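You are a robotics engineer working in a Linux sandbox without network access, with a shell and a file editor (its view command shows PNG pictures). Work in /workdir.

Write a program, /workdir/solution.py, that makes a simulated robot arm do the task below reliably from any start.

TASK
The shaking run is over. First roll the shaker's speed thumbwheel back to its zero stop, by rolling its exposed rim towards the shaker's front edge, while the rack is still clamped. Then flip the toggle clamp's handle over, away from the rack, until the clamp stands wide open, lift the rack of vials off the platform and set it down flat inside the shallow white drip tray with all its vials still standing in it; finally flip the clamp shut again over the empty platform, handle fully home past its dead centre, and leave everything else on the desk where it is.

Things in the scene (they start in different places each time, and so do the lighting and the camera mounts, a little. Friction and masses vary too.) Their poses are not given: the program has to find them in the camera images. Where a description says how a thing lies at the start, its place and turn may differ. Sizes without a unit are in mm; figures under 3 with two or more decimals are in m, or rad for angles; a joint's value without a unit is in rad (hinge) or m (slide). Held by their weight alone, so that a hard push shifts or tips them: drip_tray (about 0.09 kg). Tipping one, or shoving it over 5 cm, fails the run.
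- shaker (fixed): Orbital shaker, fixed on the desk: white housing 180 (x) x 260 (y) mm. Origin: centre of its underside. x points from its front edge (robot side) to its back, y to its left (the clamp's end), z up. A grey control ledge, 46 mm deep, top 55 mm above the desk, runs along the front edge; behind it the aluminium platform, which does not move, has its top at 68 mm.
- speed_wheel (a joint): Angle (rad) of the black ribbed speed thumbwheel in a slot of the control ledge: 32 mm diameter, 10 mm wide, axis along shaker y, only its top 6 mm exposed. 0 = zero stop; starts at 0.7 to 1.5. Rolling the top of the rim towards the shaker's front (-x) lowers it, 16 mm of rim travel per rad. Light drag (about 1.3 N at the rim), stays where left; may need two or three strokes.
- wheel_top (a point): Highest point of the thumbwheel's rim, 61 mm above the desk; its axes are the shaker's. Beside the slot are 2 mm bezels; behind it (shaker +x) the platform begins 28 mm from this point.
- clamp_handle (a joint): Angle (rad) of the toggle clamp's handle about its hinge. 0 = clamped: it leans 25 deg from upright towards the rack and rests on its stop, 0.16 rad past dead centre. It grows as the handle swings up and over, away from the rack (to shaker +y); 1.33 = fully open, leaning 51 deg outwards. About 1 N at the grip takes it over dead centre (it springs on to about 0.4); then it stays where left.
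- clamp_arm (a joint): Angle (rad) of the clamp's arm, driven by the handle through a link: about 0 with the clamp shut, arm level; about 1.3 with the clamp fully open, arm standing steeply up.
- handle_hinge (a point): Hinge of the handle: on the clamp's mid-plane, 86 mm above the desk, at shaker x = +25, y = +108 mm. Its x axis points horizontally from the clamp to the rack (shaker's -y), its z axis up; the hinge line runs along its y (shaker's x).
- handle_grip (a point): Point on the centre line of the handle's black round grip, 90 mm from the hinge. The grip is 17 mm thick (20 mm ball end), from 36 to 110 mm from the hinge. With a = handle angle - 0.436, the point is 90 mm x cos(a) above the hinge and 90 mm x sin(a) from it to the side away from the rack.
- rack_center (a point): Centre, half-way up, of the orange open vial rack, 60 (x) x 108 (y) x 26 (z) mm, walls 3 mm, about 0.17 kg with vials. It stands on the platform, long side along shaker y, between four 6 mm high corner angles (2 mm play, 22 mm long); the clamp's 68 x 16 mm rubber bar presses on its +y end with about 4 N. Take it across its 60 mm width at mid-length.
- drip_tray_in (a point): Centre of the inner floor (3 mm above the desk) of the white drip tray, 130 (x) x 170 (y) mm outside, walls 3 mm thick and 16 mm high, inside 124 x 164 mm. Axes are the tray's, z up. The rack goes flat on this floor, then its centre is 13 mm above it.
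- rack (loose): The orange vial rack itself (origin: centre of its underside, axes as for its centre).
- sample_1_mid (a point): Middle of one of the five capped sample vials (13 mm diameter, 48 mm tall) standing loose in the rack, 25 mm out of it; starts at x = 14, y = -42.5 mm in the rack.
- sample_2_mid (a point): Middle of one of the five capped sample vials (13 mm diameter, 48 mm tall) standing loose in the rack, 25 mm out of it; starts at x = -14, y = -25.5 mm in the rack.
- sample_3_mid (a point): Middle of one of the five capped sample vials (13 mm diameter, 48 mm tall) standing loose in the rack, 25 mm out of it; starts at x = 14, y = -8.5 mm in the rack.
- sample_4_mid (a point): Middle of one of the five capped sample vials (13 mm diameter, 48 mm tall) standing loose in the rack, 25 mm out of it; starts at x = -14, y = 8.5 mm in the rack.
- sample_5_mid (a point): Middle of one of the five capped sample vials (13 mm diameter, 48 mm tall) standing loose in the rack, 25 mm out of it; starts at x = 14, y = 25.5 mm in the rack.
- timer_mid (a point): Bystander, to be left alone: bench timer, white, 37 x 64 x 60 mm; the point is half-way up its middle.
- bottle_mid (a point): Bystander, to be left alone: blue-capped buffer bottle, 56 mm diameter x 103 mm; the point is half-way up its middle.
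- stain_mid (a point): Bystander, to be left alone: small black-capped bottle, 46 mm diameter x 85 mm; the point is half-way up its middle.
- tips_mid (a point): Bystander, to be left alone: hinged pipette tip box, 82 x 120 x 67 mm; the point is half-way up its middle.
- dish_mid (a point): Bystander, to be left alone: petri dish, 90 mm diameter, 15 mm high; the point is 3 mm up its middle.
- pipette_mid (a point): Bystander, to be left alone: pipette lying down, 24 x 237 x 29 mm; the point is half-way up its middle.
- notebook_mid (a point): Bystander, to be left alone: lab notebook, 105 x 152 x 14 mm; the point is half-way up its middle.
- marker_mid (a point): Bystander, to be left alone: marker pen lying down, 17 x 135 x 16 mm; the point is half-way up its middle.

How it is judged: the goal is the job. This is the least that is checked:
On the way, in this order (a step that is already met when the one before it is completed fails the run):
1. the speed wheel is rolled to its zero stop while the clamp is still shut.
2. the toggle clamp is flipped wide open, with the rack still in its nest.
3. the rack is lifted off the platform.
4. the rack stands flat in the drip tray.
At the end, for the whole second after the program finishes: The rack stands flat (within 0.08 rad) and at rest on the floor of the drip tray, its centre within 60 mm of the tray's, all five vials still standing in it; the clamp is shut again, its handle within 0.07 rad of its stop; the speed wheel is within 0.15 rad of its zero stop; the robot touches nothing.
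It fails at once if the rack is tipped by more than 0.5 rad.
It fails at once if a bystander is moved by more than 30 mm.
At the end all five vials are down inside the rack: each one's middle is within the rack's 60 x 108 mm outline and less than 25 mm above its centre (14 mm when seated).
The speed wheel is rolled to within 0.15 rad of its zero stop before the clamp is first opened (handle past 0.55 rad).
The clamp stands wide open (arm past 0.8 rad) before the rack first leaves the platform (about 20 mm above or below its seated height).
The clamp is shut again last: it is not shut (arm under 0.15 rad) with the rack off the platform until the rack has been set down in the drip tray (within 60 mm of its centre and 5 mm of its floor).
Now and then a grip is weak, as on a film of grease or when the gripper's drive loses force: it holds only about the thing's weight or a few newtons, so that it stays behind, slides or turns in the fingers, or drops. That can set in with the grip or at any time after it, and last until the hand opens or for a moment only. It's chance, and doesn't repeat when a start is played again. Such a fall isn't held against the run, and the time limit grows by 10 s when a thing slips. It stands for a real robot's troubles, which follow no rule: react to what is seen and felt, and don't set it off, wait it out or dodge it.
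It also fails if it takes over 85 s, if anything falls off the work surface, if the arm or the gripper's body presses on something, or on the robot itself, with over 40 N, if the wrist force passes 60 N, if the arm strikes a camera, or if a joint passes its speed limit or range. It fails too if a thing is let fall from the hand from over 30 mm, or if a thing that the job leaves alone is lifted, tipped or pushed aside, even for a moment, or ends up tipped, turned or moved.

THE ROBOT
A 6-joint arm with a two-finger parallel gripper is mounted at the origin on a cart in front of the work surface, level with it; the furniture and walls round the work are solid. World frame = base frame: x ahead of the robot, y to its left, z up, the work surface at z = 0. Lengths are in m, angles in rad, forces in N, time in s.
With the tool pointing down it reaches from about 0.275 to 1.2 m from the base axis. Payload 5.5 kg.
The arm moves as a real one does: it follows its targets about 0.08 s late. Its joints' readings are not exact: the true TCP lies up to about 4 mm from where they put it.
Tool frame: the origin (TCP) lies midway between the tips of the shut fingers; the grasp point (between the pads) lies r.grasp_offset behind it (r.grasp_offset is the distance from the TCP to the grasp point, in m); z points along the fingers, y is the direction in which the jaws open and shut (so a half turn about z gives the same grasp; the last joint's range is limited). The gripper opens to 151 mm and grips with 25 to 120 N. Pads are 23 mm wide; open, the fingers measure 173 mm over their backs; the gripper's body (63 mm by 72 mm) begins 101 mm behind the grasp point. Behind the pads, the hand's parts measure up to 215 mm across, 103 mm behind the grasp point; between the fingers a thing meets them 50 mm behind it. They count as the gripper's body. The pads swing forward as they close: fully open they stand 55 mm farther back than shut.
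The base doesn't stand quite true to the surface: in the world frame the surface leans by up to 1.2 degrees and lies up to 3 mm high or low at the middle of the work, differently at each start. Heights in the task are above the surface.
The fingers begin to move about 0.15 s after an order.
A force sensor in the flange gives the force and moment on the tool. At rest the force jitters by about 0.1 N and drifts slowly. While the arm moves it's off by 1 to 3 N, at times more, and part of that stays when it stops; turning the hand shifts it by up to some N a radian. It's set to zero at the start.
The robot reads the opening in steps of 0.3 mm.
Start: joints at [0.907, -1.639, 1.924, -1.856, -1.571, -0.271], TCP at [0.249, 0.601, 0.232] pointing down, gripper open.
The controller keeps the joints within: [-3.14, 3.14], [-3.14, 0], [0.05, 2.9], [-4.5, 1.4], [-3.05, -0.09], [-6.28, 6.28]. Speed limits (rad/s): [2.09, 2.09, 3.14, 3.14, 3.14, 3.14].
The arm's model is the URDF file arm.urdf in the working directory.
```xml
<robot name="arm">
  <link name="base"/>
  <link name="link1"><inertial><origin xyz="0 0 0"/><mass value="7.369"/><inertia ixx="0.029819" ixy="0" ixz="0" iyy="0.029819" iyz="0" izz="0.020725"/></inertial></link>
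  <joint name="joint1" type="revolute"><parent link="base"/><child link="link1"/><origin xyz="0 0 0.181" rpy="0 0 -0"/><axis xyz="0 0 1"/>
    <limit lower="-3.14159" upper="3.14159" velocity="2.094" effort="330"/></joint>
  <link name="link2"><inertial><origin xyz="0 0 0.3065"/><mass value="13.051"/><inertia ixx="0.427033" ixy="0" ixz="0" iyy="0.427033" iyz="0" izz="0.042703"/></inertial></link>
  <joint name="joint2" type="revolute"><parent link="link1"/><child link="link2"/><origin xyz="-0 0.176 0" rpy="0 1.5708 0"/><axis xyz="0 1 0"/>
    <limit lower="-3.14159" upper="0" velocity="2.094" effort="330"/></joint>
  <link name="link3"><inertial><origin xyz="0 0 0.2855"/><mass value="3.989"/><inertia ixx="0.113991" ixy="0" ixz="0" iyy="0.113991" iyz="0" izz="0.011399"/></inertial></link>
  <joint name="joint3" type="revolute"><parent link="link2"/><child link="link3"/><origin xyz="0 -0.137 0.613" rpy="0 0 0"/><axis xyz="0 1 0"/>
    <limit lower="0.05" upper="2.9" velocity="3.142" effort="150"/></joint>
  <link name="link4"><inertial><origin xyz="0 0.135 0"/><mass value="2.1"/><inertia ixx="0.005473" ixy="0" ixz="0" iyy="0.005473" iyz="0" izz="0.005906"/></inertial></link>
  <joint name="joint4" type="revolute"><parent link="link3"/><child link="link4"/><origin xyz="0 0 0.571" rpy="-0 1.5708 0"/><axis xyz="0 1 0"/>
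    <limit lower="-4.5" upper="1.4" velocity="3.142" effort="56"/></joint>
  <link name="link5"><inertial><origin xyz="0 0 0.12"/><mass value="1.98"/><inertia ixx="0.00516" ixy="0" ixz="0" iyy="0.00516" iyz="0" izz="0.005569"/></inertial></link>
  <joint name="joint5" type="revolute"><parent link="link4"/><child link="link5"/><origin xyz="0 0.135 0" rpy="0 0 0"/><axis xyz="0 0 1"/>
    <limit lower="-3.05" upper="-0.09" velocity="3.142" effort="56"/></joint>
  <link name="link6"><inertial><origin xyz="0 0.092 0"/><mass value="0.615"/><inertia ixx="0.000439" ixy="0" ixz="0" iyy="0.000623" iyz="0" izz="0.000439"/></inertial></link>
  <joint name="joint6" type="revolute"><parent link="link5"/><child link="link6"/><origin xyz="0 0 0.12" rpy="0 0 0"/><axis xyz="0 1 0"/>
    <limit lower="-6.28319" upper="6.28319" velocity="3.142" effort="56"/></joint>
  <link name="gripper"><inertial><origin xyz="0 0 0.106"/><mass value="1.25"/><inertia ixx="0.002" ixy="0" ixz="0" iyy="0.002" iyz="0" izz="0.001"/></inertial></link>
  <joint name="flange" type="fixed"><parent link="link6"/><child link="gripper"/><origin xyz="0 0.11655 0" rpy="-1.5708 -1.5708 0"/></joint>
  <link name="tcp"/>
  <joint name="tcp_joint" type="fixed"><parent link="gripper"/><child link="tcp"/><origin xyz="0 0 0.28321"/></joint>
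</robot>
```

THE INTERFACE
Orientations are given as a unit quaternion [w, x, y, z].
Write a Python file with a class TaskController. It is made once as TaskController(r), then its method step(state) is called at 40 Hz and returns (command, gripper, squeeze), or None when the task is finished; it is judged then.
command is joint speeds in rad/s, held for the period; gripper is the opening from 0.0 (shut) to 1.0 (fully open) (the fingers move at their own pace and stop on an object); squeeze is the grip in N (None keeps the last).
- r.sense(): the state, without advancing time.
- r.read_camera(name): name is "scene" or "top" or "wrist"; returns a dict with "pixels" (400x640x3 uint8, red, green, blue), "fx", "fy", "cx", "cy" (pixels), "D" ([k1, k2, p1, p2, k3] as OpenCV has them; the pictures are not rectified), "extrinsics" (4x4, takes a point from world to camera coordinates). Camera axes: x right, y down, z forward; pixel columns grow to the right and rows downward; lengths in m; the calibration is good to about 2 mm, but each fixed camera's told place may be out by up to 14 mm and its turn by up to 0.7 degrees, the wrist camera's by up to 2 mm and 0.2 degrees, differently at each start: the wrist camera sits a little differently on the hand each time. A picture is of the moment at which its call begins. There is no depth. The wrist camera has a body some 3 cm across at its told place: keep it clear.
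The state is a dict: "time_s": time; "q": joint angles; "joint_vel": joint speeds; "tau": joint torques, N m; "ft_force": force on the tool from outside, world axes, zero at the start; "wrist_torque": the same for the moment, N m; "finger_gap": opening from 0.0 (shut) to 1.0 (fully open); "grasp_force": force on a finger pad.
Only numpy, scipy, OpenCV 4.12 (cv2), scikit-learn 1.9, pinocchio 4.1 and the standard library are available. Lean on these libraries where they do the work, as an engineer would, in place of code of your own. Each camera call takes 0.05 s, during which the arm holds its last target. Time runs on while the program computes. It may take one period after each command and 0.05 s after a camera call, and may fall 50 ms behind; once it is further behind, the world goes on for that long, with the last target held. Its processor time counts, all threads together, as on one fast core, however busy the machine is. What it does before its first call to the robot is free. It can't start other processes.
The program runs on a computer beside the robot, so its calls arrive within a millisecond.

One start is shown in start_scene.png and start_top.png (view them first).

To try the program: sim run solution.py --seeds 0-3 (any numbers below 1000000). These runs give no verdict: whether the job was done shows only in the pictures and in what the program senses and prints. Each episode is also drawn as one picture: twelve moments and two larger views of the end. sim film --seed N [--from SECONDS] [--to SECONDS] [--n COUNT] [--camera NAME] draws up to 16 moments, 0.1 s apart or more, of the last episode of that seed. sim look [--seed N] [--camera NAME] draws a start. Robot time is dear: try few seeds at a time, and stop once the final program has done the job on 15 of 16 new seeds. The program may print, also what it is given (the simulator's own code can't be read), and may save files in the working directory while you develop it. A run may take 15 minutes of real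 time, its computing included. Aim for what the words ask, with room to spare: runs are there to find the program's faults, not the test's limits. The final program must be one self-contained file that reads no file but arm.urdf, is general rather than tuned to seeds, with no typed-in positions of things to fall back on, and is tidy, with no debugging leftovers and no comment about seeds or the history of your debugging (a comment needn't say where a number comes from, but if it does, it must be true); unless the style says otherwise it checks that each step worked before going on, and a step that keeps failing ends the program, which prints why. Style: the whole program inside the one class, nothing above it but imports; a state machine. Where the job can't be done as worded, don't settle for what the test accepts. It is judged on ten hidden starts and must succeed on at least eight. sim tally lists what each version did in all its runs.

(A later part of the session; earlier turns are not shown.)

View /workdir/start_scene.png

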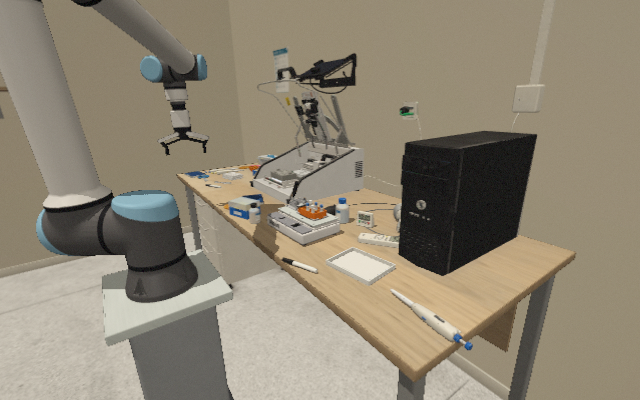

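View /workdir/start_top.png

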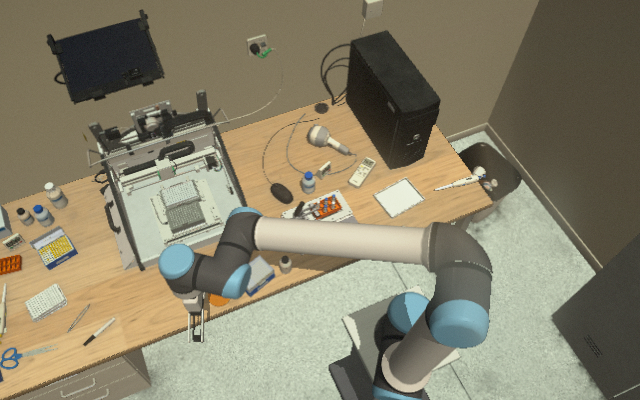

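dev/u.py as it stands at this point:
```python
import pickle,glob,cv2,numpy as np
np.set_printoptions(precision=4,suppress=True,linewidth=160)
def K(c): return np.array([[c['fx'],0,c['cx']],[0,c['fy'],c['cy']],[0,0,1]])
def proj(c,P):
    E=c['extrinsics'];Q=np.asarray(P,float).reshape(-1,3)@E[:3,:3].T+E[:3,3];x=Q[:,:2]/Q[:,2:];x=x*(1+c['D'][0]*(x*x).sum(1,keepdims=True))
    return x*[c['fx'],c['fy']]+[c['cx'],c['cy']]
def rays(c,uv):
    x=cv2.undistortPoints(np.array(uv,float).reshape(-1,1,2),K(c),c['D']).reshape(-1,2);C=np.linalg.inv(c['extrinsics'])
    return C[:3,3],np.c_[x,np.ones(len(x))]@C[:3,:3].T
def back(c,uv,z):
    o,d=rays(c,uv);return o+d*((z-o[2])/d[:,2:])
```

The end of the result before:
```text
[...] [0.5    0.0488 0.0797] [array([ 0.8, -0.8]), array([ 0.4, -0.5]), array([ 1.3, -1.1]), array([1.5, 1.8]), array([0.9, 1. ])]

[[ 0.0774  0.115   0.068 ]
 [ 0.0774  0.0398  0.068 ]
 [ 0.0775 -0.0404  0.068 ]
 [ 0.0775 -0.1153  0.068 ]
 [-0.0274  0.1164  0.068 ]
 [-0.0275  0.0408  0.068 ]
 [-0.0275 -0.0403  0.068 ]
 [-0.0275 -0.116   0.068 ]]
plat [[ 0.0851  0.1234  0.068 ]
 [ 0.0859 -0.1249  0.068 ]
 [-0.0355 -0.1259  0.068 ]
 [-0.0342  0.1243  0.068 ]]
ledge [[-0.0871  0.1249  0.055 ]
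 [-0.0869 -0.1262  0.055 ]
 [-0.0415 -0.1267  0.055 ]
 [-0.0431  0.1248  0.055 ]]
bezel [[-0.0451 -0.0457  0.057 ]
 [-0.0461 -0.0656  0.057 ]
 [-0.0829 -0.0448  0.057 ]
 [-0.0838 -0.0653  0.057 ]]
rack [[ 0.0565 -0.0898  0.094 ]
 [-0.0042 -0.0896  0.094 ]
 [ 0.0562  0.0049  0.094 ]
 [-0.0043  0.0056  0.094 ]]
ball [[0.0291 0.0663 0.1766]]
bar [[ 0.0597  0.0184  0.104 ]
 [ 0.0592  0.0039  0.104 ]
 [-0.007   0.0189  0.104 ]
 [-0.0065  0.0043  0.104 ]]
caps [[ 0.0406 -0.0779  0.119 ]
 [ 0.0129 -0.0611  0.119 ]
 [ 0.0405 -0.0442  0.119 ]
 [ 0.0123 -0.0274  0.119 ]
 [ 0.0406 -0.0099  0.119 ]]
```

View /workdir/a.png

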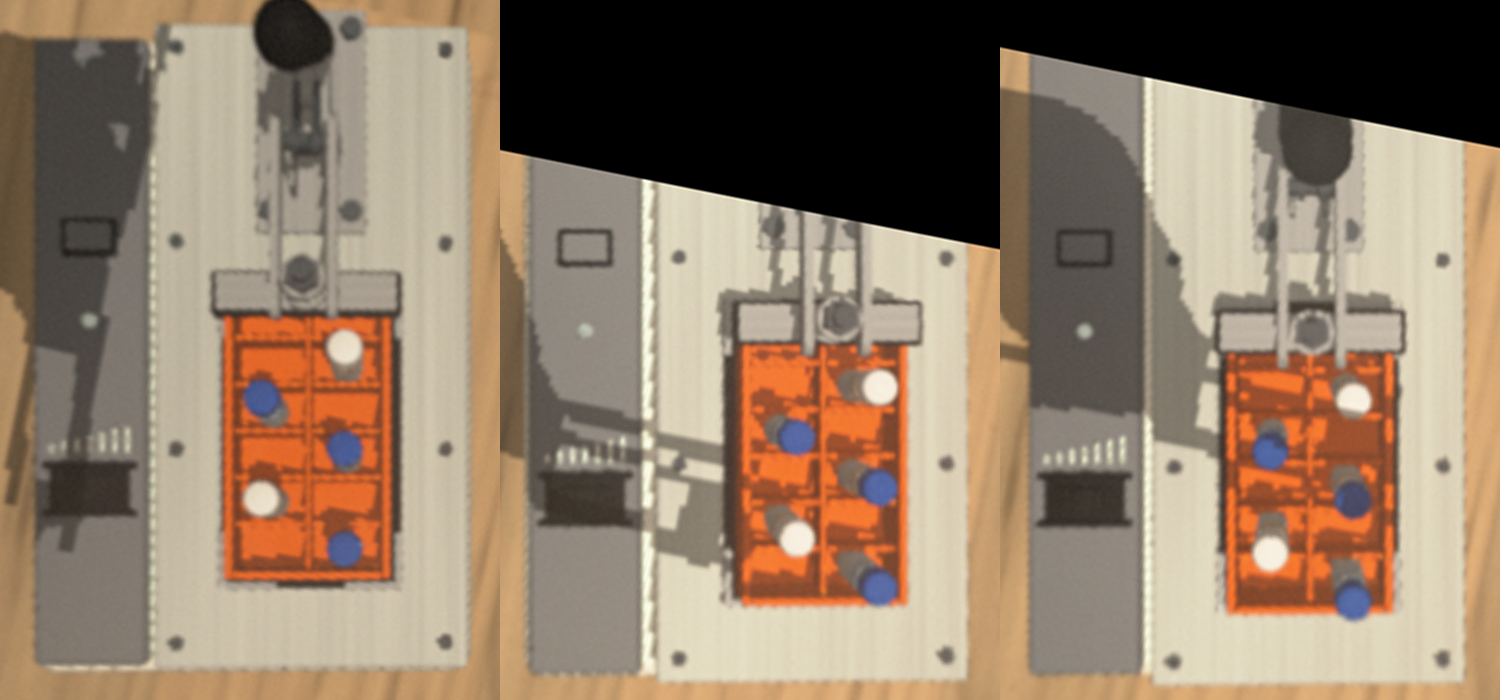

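```bash
cd /workdir; cat > dev/m2.py <<'E'
from u import *
S=pickle.load(open(glob.glob('data/p1_*')[0],'rb'))
W=[c for c in S if c['name']=='wrist']
for c in W: print((np.linalg.inv(c['T'])@np.linalg.inv(c['extrinsics']))[:3,3])
sc=S[1];tp=S[0]
print('pc base',back(sc,[(394,262),(440,279),(513,245)],0))
for z in(.33,.36,.39):print('pc top',back(sc,[(402,148),(452,156),(531,144)],z))
print('pc base w',back(W[3],[(392,275),(403,205)],0))
print('machine',back(tp,[(133,278),(240,225)],0), back(W[4],[(135,52)],.08))
print('tray',back(W[3],[(272,108),(367,120),(346,236),(259,224)],.016))
cv2.imwrite('a.png',np.hstack([cv2.resize(W[5]['pixels'][190:400,180:400,::-1],None,fx=4,fy=4,interpolation=cv2.INTER_CUBIC),cv2.resize(np.clip(W[5]['pixels'][190:295,220:320,::-1]*5.,0,255).astype('u1'),None,fx=8,fy=8,interpolation=cv2.INTER_CUBIC)]))
E
python dev/m2.py
```

View /workdir/a.png

```text
[ 0.0966  0.0168 -0.2241]
[ 0.0966  0.0168 -0.2241]
[ 0.0966  0.0168 -0.2241]
[ 0.0966  0.0168 -0.2241]
[ 0.0966  0.0168 -0.2241]
[ 0.0966  0.0168 -0.2241]
pc base [[ 0.6609 -0.3133  0.    ]
 [ 0.6904 -0.462   0.    ]
 [ 1.0975 -0.4759 -0.    ]]
pc top [[ 0.884  -0.1267  0.33  ]
 [ 0.852  -0.3551  0.33  ]
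 [ 1.3384 -0.3794  0.33  ]]
pc top [[ 0.7084 -0.2757  0.36  ]
 [ 0.6824 -0.4612  0.36  ]
 [ 1.0775 -0.4809  0.36  ]]
pc top [[ 0.5327 -0.4246  0.39  ]
 [ 0.5127 -0.5673  0.39  ]
 [ 0.8165 -0.5825  0.39  ]]
pc base w [[ 0.6435 -0.4421 -0.    ]
 [ 0.6505 -0.3184  0.    ]]
machine [[0.6295 0.8156 0.    ]
 [0.6454 0.373  0.    ]] [[0.596  0.2937 0.08  ]]
tray [[ 0.461  -0.175   0.016 ]
 [ 0.5872 -0.1905  0.016 ]
 [ 0.5641 -0.3627  0.016 ]
 [ 0.4333 -0.3427  0.016 ]]
```

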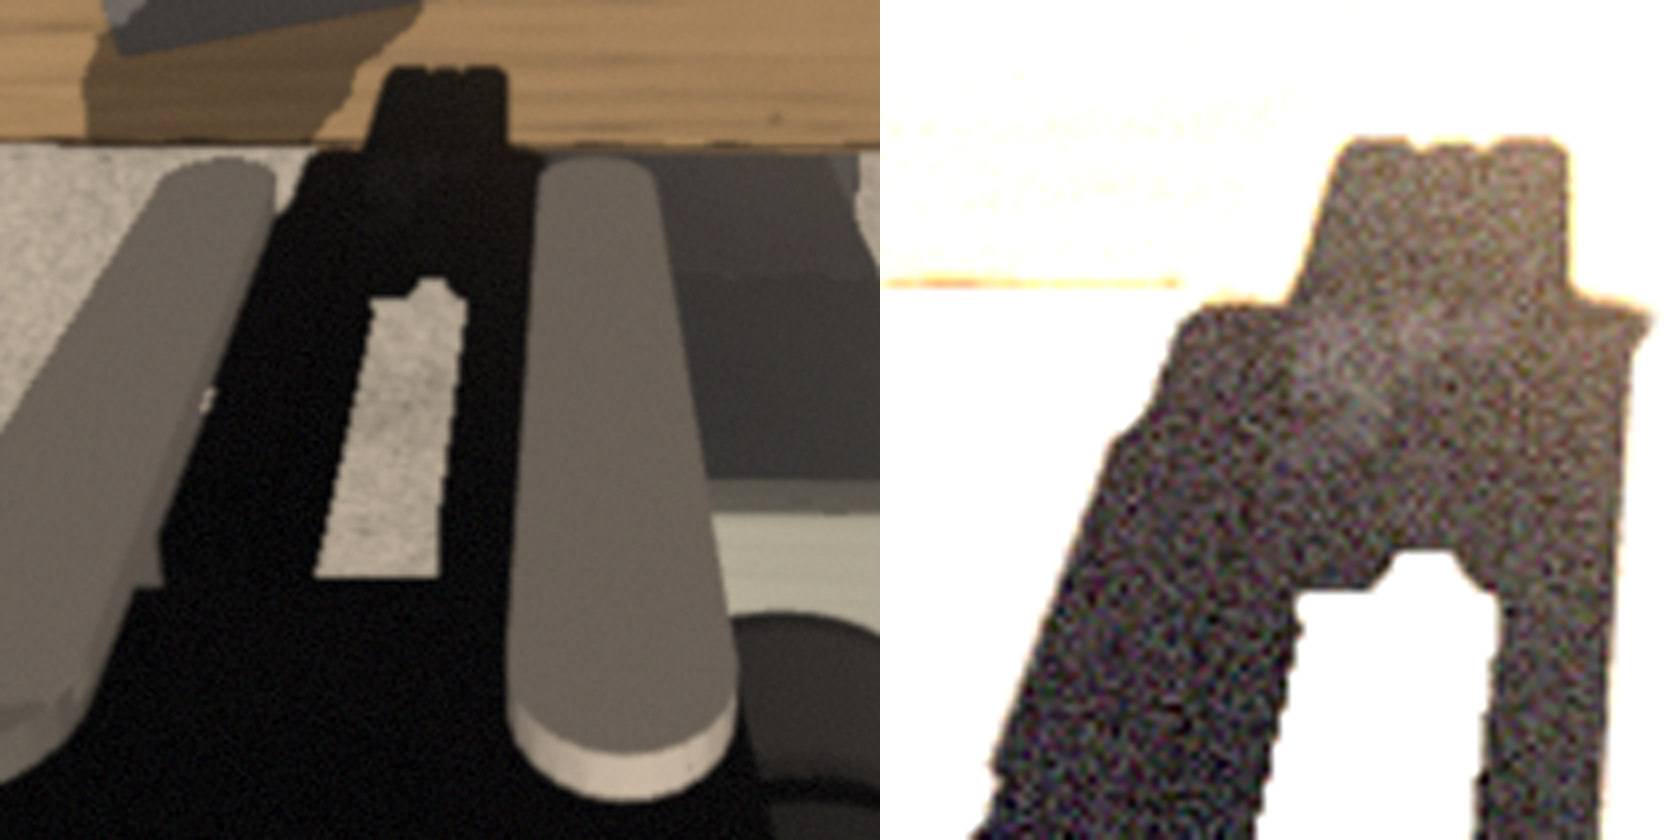

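```bash
cd /workdir; cat > dev/m3.py <<'E'
exec(open('dev/m1.py').read().split("def tri")[0])
from scipy.optimize import least_squares
import pinocchio as pin
obs=[]
for i in (0,1,2,4,5):
  for k,p in enumerate(P):
    q=proj(W[i],p+[0,-.003,.006])[0];u=refine(W[i],q)
    if u is not None and np.linalg.norm(u-q)<3.5 and not(i==5 and k in(2,3)):obs.append((i,k,u))
def H(v):
    T=np.eye(4);T[:3,:3]=pin.exp3(v[3:6]);T[:3,3]=v[:3];return T
def res(v):
    a,b,c=v[12:15];M=np.array([(.025+s*a,y,.068,1) for s in(1,-1) for y in(b,c,-c,-b)])@H(v[:6]).T
    r=[]
    for i,k,u in obs:
        c=dict(W[i]);c['extrinsics']=H(v[6:12])@c['extrinsics'];r+=list((proj(c,M[k,:3])[0]-u)/.2)
    return np.r_[r,v[6:9]/.0012,v[9:12]/.002,v[3:5]/.012]
s=least_squares(res,np.r_[.5,.17,0,0,0,.19,np.zeros(6),.052,.115,.04],loss='soft_l1',x_scale=.001);print(s.x.round(4),s.fun[:-8].std()*.2,len(obs))
c=dict(W[5]);c['extrinsics']=H(s.x[6:12])@c['extrinsics'];print(proj(c,(c['T']@[.0115,0,0,1])[:3]))
def px(p): return (np.array(p,float)+.5)/5-.5+[120,20]
c=dict(W[4]);c['extrinsics']=H(s.x[6:12])@c['extrinsics']@H(s.x[:6])
for n,u,z in [('plat',[(80,333),(1235,73),(1318,655),(268,855)],.068),('ledge',[(358,1032),(1337,848),(1315,668),(300,872)],.055),('bezel',[(980,750),(1063,738),(1007,897),(1090,885)],.057),('rack',[(1097,260),(1147,568),(628,362),(702,658)],.094),('ball',[(200,637)],.086+.1*np.cos(.436)),('bar',[(545,360),(618,347),(635,693),(703,677)],.104),('caps',[(1056,362),(996,530),(878,400),(825,568),(699,437)],.119)]:
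    print(n,back(c,px(u),z))
E
python dev/m3.py
```

```text
[[0.5574 0.2957 0.068 ]
 [0.5721 0.2219 0.068 ]
 [0.5879 0.1432 0.068 ]
 [0.6026 0.0698 0.068 ]
 [0.4544 0.2765 0.068 ]
 [0.469  0.2024 0.068 ]
 [0.4849 0.1229 0.068 ]
 [0.4997 0.0487 0.068 ]]
[ 0.5042  0.1642  0.0034 -0.0016  0.0229  0.1968 -0.0023 -0.0009 -0.0003 -0.0057 -0.0009  0.      0.0519  0.1147  0.04  ] 0.14899310066661084 30
[[291.605 204.213]]
plat [[ 0.0846  0.1233  0.068 ]
 [ 0.0854 -0.1239  0.068 ]
 [-0.0348 -0.1244  0.068 ]
 [-0.0335  0.1225  0.068 ]]
ledge [[-0.0849  0.1224  0.055 ]
 [-0.0848 -0.1247  0.055 ]
 [-0.0404 -0.1253  0.055 ]
 [-0.0418  0.1229  0.055 ]]
bezel [[-0.0439 -0.0452  0.057 ]
 [-0.0449 -0.0649  0.057 ]
 [-0.0809 -0.0444  0.057 ]
 [-0.0818 -0.0647  0.057 ]]
rack [[ 0.0554 -0.0889  0.094 ]
 [-0.0047 -0.0885  0.094 ]
 [ 0.055   0.0052  0.094 ]
 [-0.0048  0.0056  0.094 ]]
ball [[0.0259 0.0658 0.1766]]
bar [[ 0.0582  0.0187  0.104 ]
 [ 0.0577  0.0043  0.104 ]
 [-0.0077  0.0187  0.104 ]
 [-0.0072  0.0043  0.104 ]]
caps [[ 0.0389 -0.0769  0.119 ]
 [ 0.0114 -0.0602  0.119 ]
 [ 0.0388 -0.0435  0.119 ]
 [ 0.0108 -0.027   0.119 ]
 [ 0.0389 -0.0095  0.119 ]]
```

```bash
cd /workdir; cat > dev/core.py <<'E'
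import cv2
import numpy as np
import pinocchio as pin
from scipy.optimize import least_squares


class TaskController:
    DT = 0.025
    MAX_JOINT_SPEED = 0.8 * np.array([2.09, 2.09, 3.14, 3.14, 3.14, 3.14])
    FULL_GAP = 0.151
    PLATFORM_Z = 0.068
    SCREWS = np.array([(x, y, 0.068) for x in (-0.027, 0.077) for y in (-0.115, -0.04, 0.04, 0.115)])
    NEST = np.array([0.025, -0.035, 0.068])
    HINGE = np.array([0.025, 0.108, 0.086])
    WHEEL_X, WHEEL_Z = -0.063, 0.061
    RACK = np.array([0.060, 0.108, 0.026])
    TRAY = np.array([0.130, 0.170, 0.016])

    class Abort(Exception):
        pass

    def __init__(self, r):
        cv2.setNumThreads(1)
        self.r = r
        self.model = pin.buildModelFromUrdf("arm.urdf")
        self.data = self.model.createData()
        self.tcp_id = self.model.getFrameId("tcp")
        self.now = r.sense()
        self.q = np.array(self.now["q"])
        self.gap, self.squeeze = 0.0, 40.0
        self.mount = np.eye(4)
        self.screw_views = []
        self.routine = self.run()

    def step(self, state):
        self.now = state
        q = next(self.routine, None)
        if q is None:
            return None
        speed = (q - self.q) / self.DT
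        speed /= max(1.0, np.max(np.abs(speed) / self.MAX_JOINT_SPEED))
        self.q = self.q + speed * self.DT
        return speed, self.gap / self.FULL_GAP, self.squeeze

    # geometry
    @staticmethod
    def pose(xyz, rotvec=(0, 0, 0)):
        T = np.eye(4)
        T[:3, :3] = pin.exp3(np.array(rotvec, float))
        T[:3, 3] = xyz
        return T

    @staticmethod
    def apply(T, points):
        return np.asarray(points, float) @ T[:3, :3].T + T[:3, 3]

    def hand(self, frame, xyz, turn=0.0):
        return frame @ self.pose(xyz, (0, 0, turn)) @ np.diag([1.0, -1, -1, 1])

    def fk(self, q):
        pin.framesForwardKinematics(self.model, self.data, np.asarray(q))
        return self.data.oMf[self.tcp_id].homogeneous.copy()

    def ik(self, goal):
        q = self.q.copy()
        for _ in range(10):
            T = self.fk(q)
            error = np.r_[goal[:3, 3] - T[:3, 3], pin.log3(goal[:3, :3] @ T[:3, :3].T)]
            if np.abs(error).max() < 1e-7:
                break
            J = pin.computeFrameJacobian(self.model, self.data, q, self.tcp_id, pin.LOCAL_WORLD_ALIGNED)
            q += np.linalg.solve(J, error)
        return q

    def wait(self, seconds):
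        for _ in range(round(seconds / self.DT)):
            yield self.q

    def move(self, goal, speed=0.3, accel=1.2):
        start = self.fk(self.q)
        shift = goal[:3, 3] - start[:3, 3]
        turn = pin.log3(goal[:3, :3] @ start[:3, :3].T)
        length, angle = np.linalg.norm(shift), np.linalg.norm(turn)
        duration = max(length / speed, np.sqrt(5.8 * length / accel), angle / 1.0, np.sqrt(5.8 * angle / 6), 0.1)
        n = int(np.ceil(duration / self.DT))
        for u in np.arange(1, n + 1) / n:
            s = u ** 3 * (10 - 15 * u + 6 * u * u)
            T = self.pose(start[:3, 3] + s * shift, s * turn)
            T[:3, :3] = T[:3, :3] @ start[:3, :3]
            yield self.ik(T)

    def mean_force(self, seconds=0.15):
        total = []
        for q in self.wait(seconds):
            yield q
            total.append(self.now["ft_force"])
        return np.mean(total, axis=0)

    # cameras
    def picture(self, name="wrist"):
        cam = dict(self.r.read_camera(name))
        cam["told"] = np.array(cam["extrinsics"])
        cam["E"] = self.mount @ cam["told"] if name == "wrist" else cam["told"]
        return cam

    def project(self, cam, points, E=None):
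        p = self.apply(cam["E"] if E is None else E, points)
        xy = p[..., :2] / np.maximum(p[..., 2:], 1e-3)
        r2 = np.minimum((xy ** 2).sum(-1, keepdims=True), 3.0)
        xy = xy * (1 + cam["D"][0] * r2 + cam["D"][1] * r2 ** 2)
        return xy * (cam["fx"], cam["fy"]) + (cam["cx"], cam["cy"])

    def unproject(self, cam, pixels, z):
        K = np.array([[cam["fx"], 0, cam["cx"]], [0, cam["fy"], cam["cy"]], [0, 0, 1]])
        xy = cv2.undistortPoints(np.array(pixels, float).reshape(-1, 1, 2), K, np.array(cam["D"])).reshape(-1, 2)
        C = np.linalg.inv(cam["E"])
        rays = np.c_[xy, np.ones(len(xy))] @ C[:3, :3].T
        return C[:3, 3] + rays * (z - C[2, 3]) / rays[:, 2:]

    def sample(self, cam, image, points):
        uv = self.project(cam, points).astype(np.float32)
        return cv2.remap(image, uv, None, cv2.INTER_LINEAR, borderMode=cv2.BORDER_REPLICATE)

    @staticmethod
    def log_grey(cam):
        return np.log(cv2.cvtColor(cam["pixels"], cv2.COLOR_RGB2GRAY).astype(np.float32) + 10)

    @staticmethod
    def orange(cam):
        return cv2.inRange(cv2.cvtColor(cam["pixels"], cv2.COLOR_RGB2HSV), (2, 165, 50), (13, 255, 255))

    def look(self, frame, xyz, turn):
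        yield from self.move(self.hand(frame, xyz, turn))
        yield from self.wait(0.3)
        return self.picture()

    def rack_pixels(self, cam):
        mask = self.orange(cam)
        n, labels, stats, _ = cv2.connectedComponentsWithStats(cv2.morphologyEx(mask, cv2.MORPH_CLOSE, np.ones((5, 5), np.uint8)))
        return np.argwhere(labels == 1 + np.argmax(stats[1:, 4]))[:, ::-1]

    def find_screws(self, cam, shaker, reach):
        dots = cv2.morphologyEx(self.log_grey(cam), cv2.MORPH_BLACKHAT, cv2.getStructuringElement(cv2.MORPH_ELLIPSE, (11, 11)))
        dots = cv2.GaussianBlur(dots, (0, 0), 1.3)
        offsets = np.linspace(-reach, reach, 13)
        shifts = np.array([(x, y, 0) for x in offsets for y in offsets])
        centre = self.SCREWS.mean(0)
        guesses = np.concatenate([self.apply(shaker, self.apply(self.pose(centre, (0, 0, a)), self.SCREWS - centre) + shifts[:, None]) for a in offsets / 0.12])
        score = np.minimum(self.sample(cam, cv2.dilate(dots, np.ones((3, 3))), guesses), 0.35).sum(1)
        found = []
        for k, (u, v) in enumerate(np.round(self.project(cam, guesses[np.argmax(score)])).astype(int)):
            if not (8 < u < 632 and 8 < v < 392):
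                continue
            j, i = np.unravel_index(dots[v - 4:v + 5, u - 4:u + 5].argmax(), (9, 9))
            u, v = u + i - 4, v + j - 4
            rim = [dots[v + b, u + a] for a, b in ((5, 0), (-5, 0), (0, 5), (0, -5), (4, 4), (4, -4), (-4, 4), (-4, -4))] if 5 < u < 634 and 5 < v < 394 else [9]
            if i in (0, 8) or j in (0, 8) or dots[v, u] < 0.15 or max(rim) > 0.5 * dots[v, u]:
                continue
            peak = [0.5 * (a - c) / (a - 2 * b + c) for a, b, c in (dots[v, u - 1:u + 2], dots[v - 1:v + 2, u])]
            found.append((k, u + peak[0], v + peak[1]))
        return np.array(found).reshape(-1, 3)

    def fit_shaker(self, guess):
        def residuals(v):
            screws = self.apply(self.pose(v[:3], v[3:6]), self.SCREWS)
            mount = self.pose(v[6:9], v[9:])
            errors = [(self.project(c, screws[s[:, 0].astype(int)], mount @ c["told"]) - s[:, 1:]).ravel() / 0.25 for c, s in self.screw_views]
            return np.concatenate(errors + [v[3:5] / 0.012, v[6:9] / 0.0012, v[9:] / 0.0025])
        fit = least_squares(residuals, np.r_[guess[:3, 3], pin.log3(guess[:3, :3].copy()), np.zeros(6)], loss="soft_l1", x_scale=1e-3, ftol=1e-4, max_nfev=30)
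        self.shaker, self.mount = self.pose(fit.x[:3], fit.x[3:6]), self.pose(fit.x[6:9], fit.x[9:])
        print('fit',fit.x.round(4),np.abs(fit.fun[:-8]).mean()*.25,[len(s) for c,s in self.screw_views])

    def find_wheel(self, cam):
        xs, ys = np.arange(-0.010, 0.0101, 0.001), np.arange(-0.12, 0.12, 0.0005)
        grid = np.stack(np.broadcast_arrays(self.WHEEL_X + xs[:, None], ys, 0.057), -1)
        profile = np.median(self.sample(cam, self.log_grey(cam), self.apply(self.shaker, grid)), axis=0)
        i = np.arange(30, len(ys) - 30)
        mean = lambda a, b: np.mean([profile[i + k] for k in range(a, b + 1)], axis=0)
        score = np.minimum(mean(-26, -20), mean(20, 26)) - mean(-17, 17)
        print('wheel',ys[i[score.argmax()]],score.max())
        return ys[i[score.argmax()]]
E
cat > dev/log.py <<'E'

import pickle as _p, os as _o
class TaskController(TaskController):
    def __init__(s,r):
        s.L=[];s.pics=[];s.tag='';np.set_printoptions(precision=4,suppress=True,linewidth=160);super().__init__(r)
    def picture(s,name='wrist'):
        c=super().picture(name);s.pics.append(dict(c,name=name,t=s.now['time_s'],T=s.fk(s.now['q']),shaker=getattr(s,'shaker',None)));return c
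    def step(s,st):
        try: o=super().step(st)
        except Exception:
            import traceback;traceback.print_exc();print(traceback.format_exc());o=None
        s.L.append(np.r_[st['time_s'],s.fk(s.q)[:3,3],s.fk(st['q'])[:3,3],st['ft_force'],st['wrist_torque'],st['finger_gap'],st['grasp_force']])
        if o is None:
            n='data/r_%d.pkl'%(s.pics[0]['told'][0,3]*1e6%1e5);print(n)
            _p.dump(dict(L=np.array(s.L),pics=s.pics,**{k:getattr(s,k,None) for k in('shaker','mount','tray','wheel')}),open(n,'wb'))
        return o
E
cat > dev/e1.py <<'E'

    def run(self):
        W=np.eye(4)
        self.picture('top');cam=self.picture('scene')
        p=self.unproject(cam,self.rack_pixels(cam).mean(0),.085)[0];p[2]=0;print(p)
        cam=yield from self.look(W,p+(-.03,-.01,.30),np.pi/2)
        pts=self.unproject(cam,self.rack_pixels(cam),.094)
        (x,y),(w,h),a=cv2.minAreaRect(pts[:,:2].astype('f4'));a=np.radians(a)+(0 if w<h else np.pi/2);a=(a+np.pi/2)%np.pi-np.pi/2;print(x,y,w,h,a)
        g=self.pose((x,y,0),(0,0,a))@self.pose((-.025,.041,0))
        self.screw_views.append((cam,self.find_screws(cam,g,.012)));self.fit_shaker(g)
        for xyz,t in(((-.06,-.05,.34),0),((-.06,0,.2),0)):
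            cam=yield from self.look(self.shaker,xyz,t)
            self.screw_views.append((cam,self.find_screws(cam,self.shaker,.006)));self.fit_shaker(self.shaker)
            cam['E']=self.mount@cam['told'];wy=self.find_wheel(cam)
        S=self.shaker;wx=self.WHEEL_X;self.wheel=wy
        yield from self.look(S,(wx-.035,wy,.075),0)
        for k in range(4):
            p=np.array([wx+.008,wy,.067])
            yield from self.move(self.hand(S,p));yield from self.wait(.2)
            f0=yield from self.mean_force()
            F=lambda:S[:3,:3].T@(self.now['ft_force']-f0)
            while F()[2]<1.5 and p[2]>.054:
                p[2]-=.005*self.DT;yield self.ik(self.hand(S,p))
            for i in range(16+64+8):
                p[2]+=np.clip((F()[2]-5)*.0003,-.003,.01)*self.DT
                if 16<=i<80:p[0]-=.01*self.DT
                yield self.ik(self.hand(S,p))
            p[2]+=.006;yield from self.move(self.hand(S,p))
            yield from self.look(S,(wx-.035,wy,.075),0)
E
cat dev/core.py dev/e1.py dev/log.py > dev/t.py; sim run dev/t.py --seeds 2
```

```text
seed 2: ran (29.97 s)
  peaks (forces smoothed over 0.04 s; joint_speed as a share of its limit): {'wrist_N': 7.03, 'joint_speed': 0.59}
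  printed:
    [0.5045 0.0415 0.    ]
    0.5185301303863525 0.04277154803276062 0.0927405059337616 0.060975950211286545 -0.09933897129520908
    fit [ 0.4987  0.0874  0.0006  0.0062 -0.0006 -0.0972 -0.      0.      0.      0.0002  0.      0.    ] 0.036643637459724765 [8]
    fit [ 0.4988  0.0894  0.0002  0.0061 -0.0022 -0.0972 -0.0001  0.0011  0.0003 -0.0016  0.0003  0.    ] 0.06062186690217253 [8, 8]
    wheel -0.05499999999999994 0.9700277
    fit [ 0.499   0.0897  0.0005  0.0118 -0.0024 -0.0985 -0.0021  0.0001  0.     -0.0038  0.0042  0.0001] 0.07294691142178283 [8, 8, 7]
    wheel -0.05499999999999994 0.9551382
    data/r_46054.pkl
seed 2 drawn, picture: /workdir/pics/film_3_2.png
1 run
```

```bash
cd /workdir; cat >> dev/u.py <<'E'
def load(n): return pickle.load(open(f'data/r_{n}.pkl','rb'))
def plot(t,series,f='a.png',W=1500,H=170):
    out=[]
    for name,ys in series:
        ys=np.atleast_2d(ys);im=np.full((H,W,3),255,'u1');lo,hi=ys.min(),ys.max()+1e-6
        for s in range(int(t[0])+1,int(t[-1])+1):
            x=int((s-t[0])/(t[-1]-t[0])*W);cv2.line(im,(x,0),(x,H),(225,)*3);cv2.putText(im,str(s),(x,H-3),0,.35,(0,0,0))
        for v in np.linspace(lo,hi,5):
            y=int(H-10-(v-lo)/(hi-lo)*(H-25));cv2.line(im,(0,y),(W,y),(225,)*3);cv2.putText(im,'%.2f'%v,(0,y),0,.35,(0,0,0))
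        for y,c in zip(ys,[(0,0,220),(0,150,0),(220,0,0)]):
            cv2.polylines(im,[np.c_[(t-t[0])/(t[-1]-t[0])*W,H-10-(y-lo)/(hi-lo)*(H-25)].astype('i4')],0,c,1,16)
        cv2.putText(im,name,(60,14),0,.5,(0,0,0));out.append(im)
    cv2.imwrite(f,np.vstack(out))
def show(n,t0,t1,f='a.png'):
    D=load(n);L=D['L'];L=L[(L[:,0]>t0)&(L[:,0]<t1)];S=D['shaker'];R=S[:3,:3]
    a=(L[:,1:4]-S[:3,3])@R*1e3;b=(L[:,4:7]-S[:3,3])@R*1e3;F=L[:,7:10]@R
    plot(L[:,0],[(k,[a[:,i],b[:,i]]) for i,k in enumerate('xyz')]+[('F'+k,F[:,i]) for i,k in enumerate('xyz')]+[('gap',L[:,13]*151),('grip',L[:,14])],f,H=150)
E
python -c "
from dev.u import *
show(46054,8,30)
P=load(46054)['pics']
cv2.imwrite('b.png',np.hstack([cv2.resize(np.clip(c['pixels'][110:230,255:335,::-1]*2.5,0,255).astype('u1'),None,fx=4,fy=4,interpolation=cv2.INTER_CUBIC) for c in P[5:]]))
"
```

View /workdir/a.png

View /workdir/b.png

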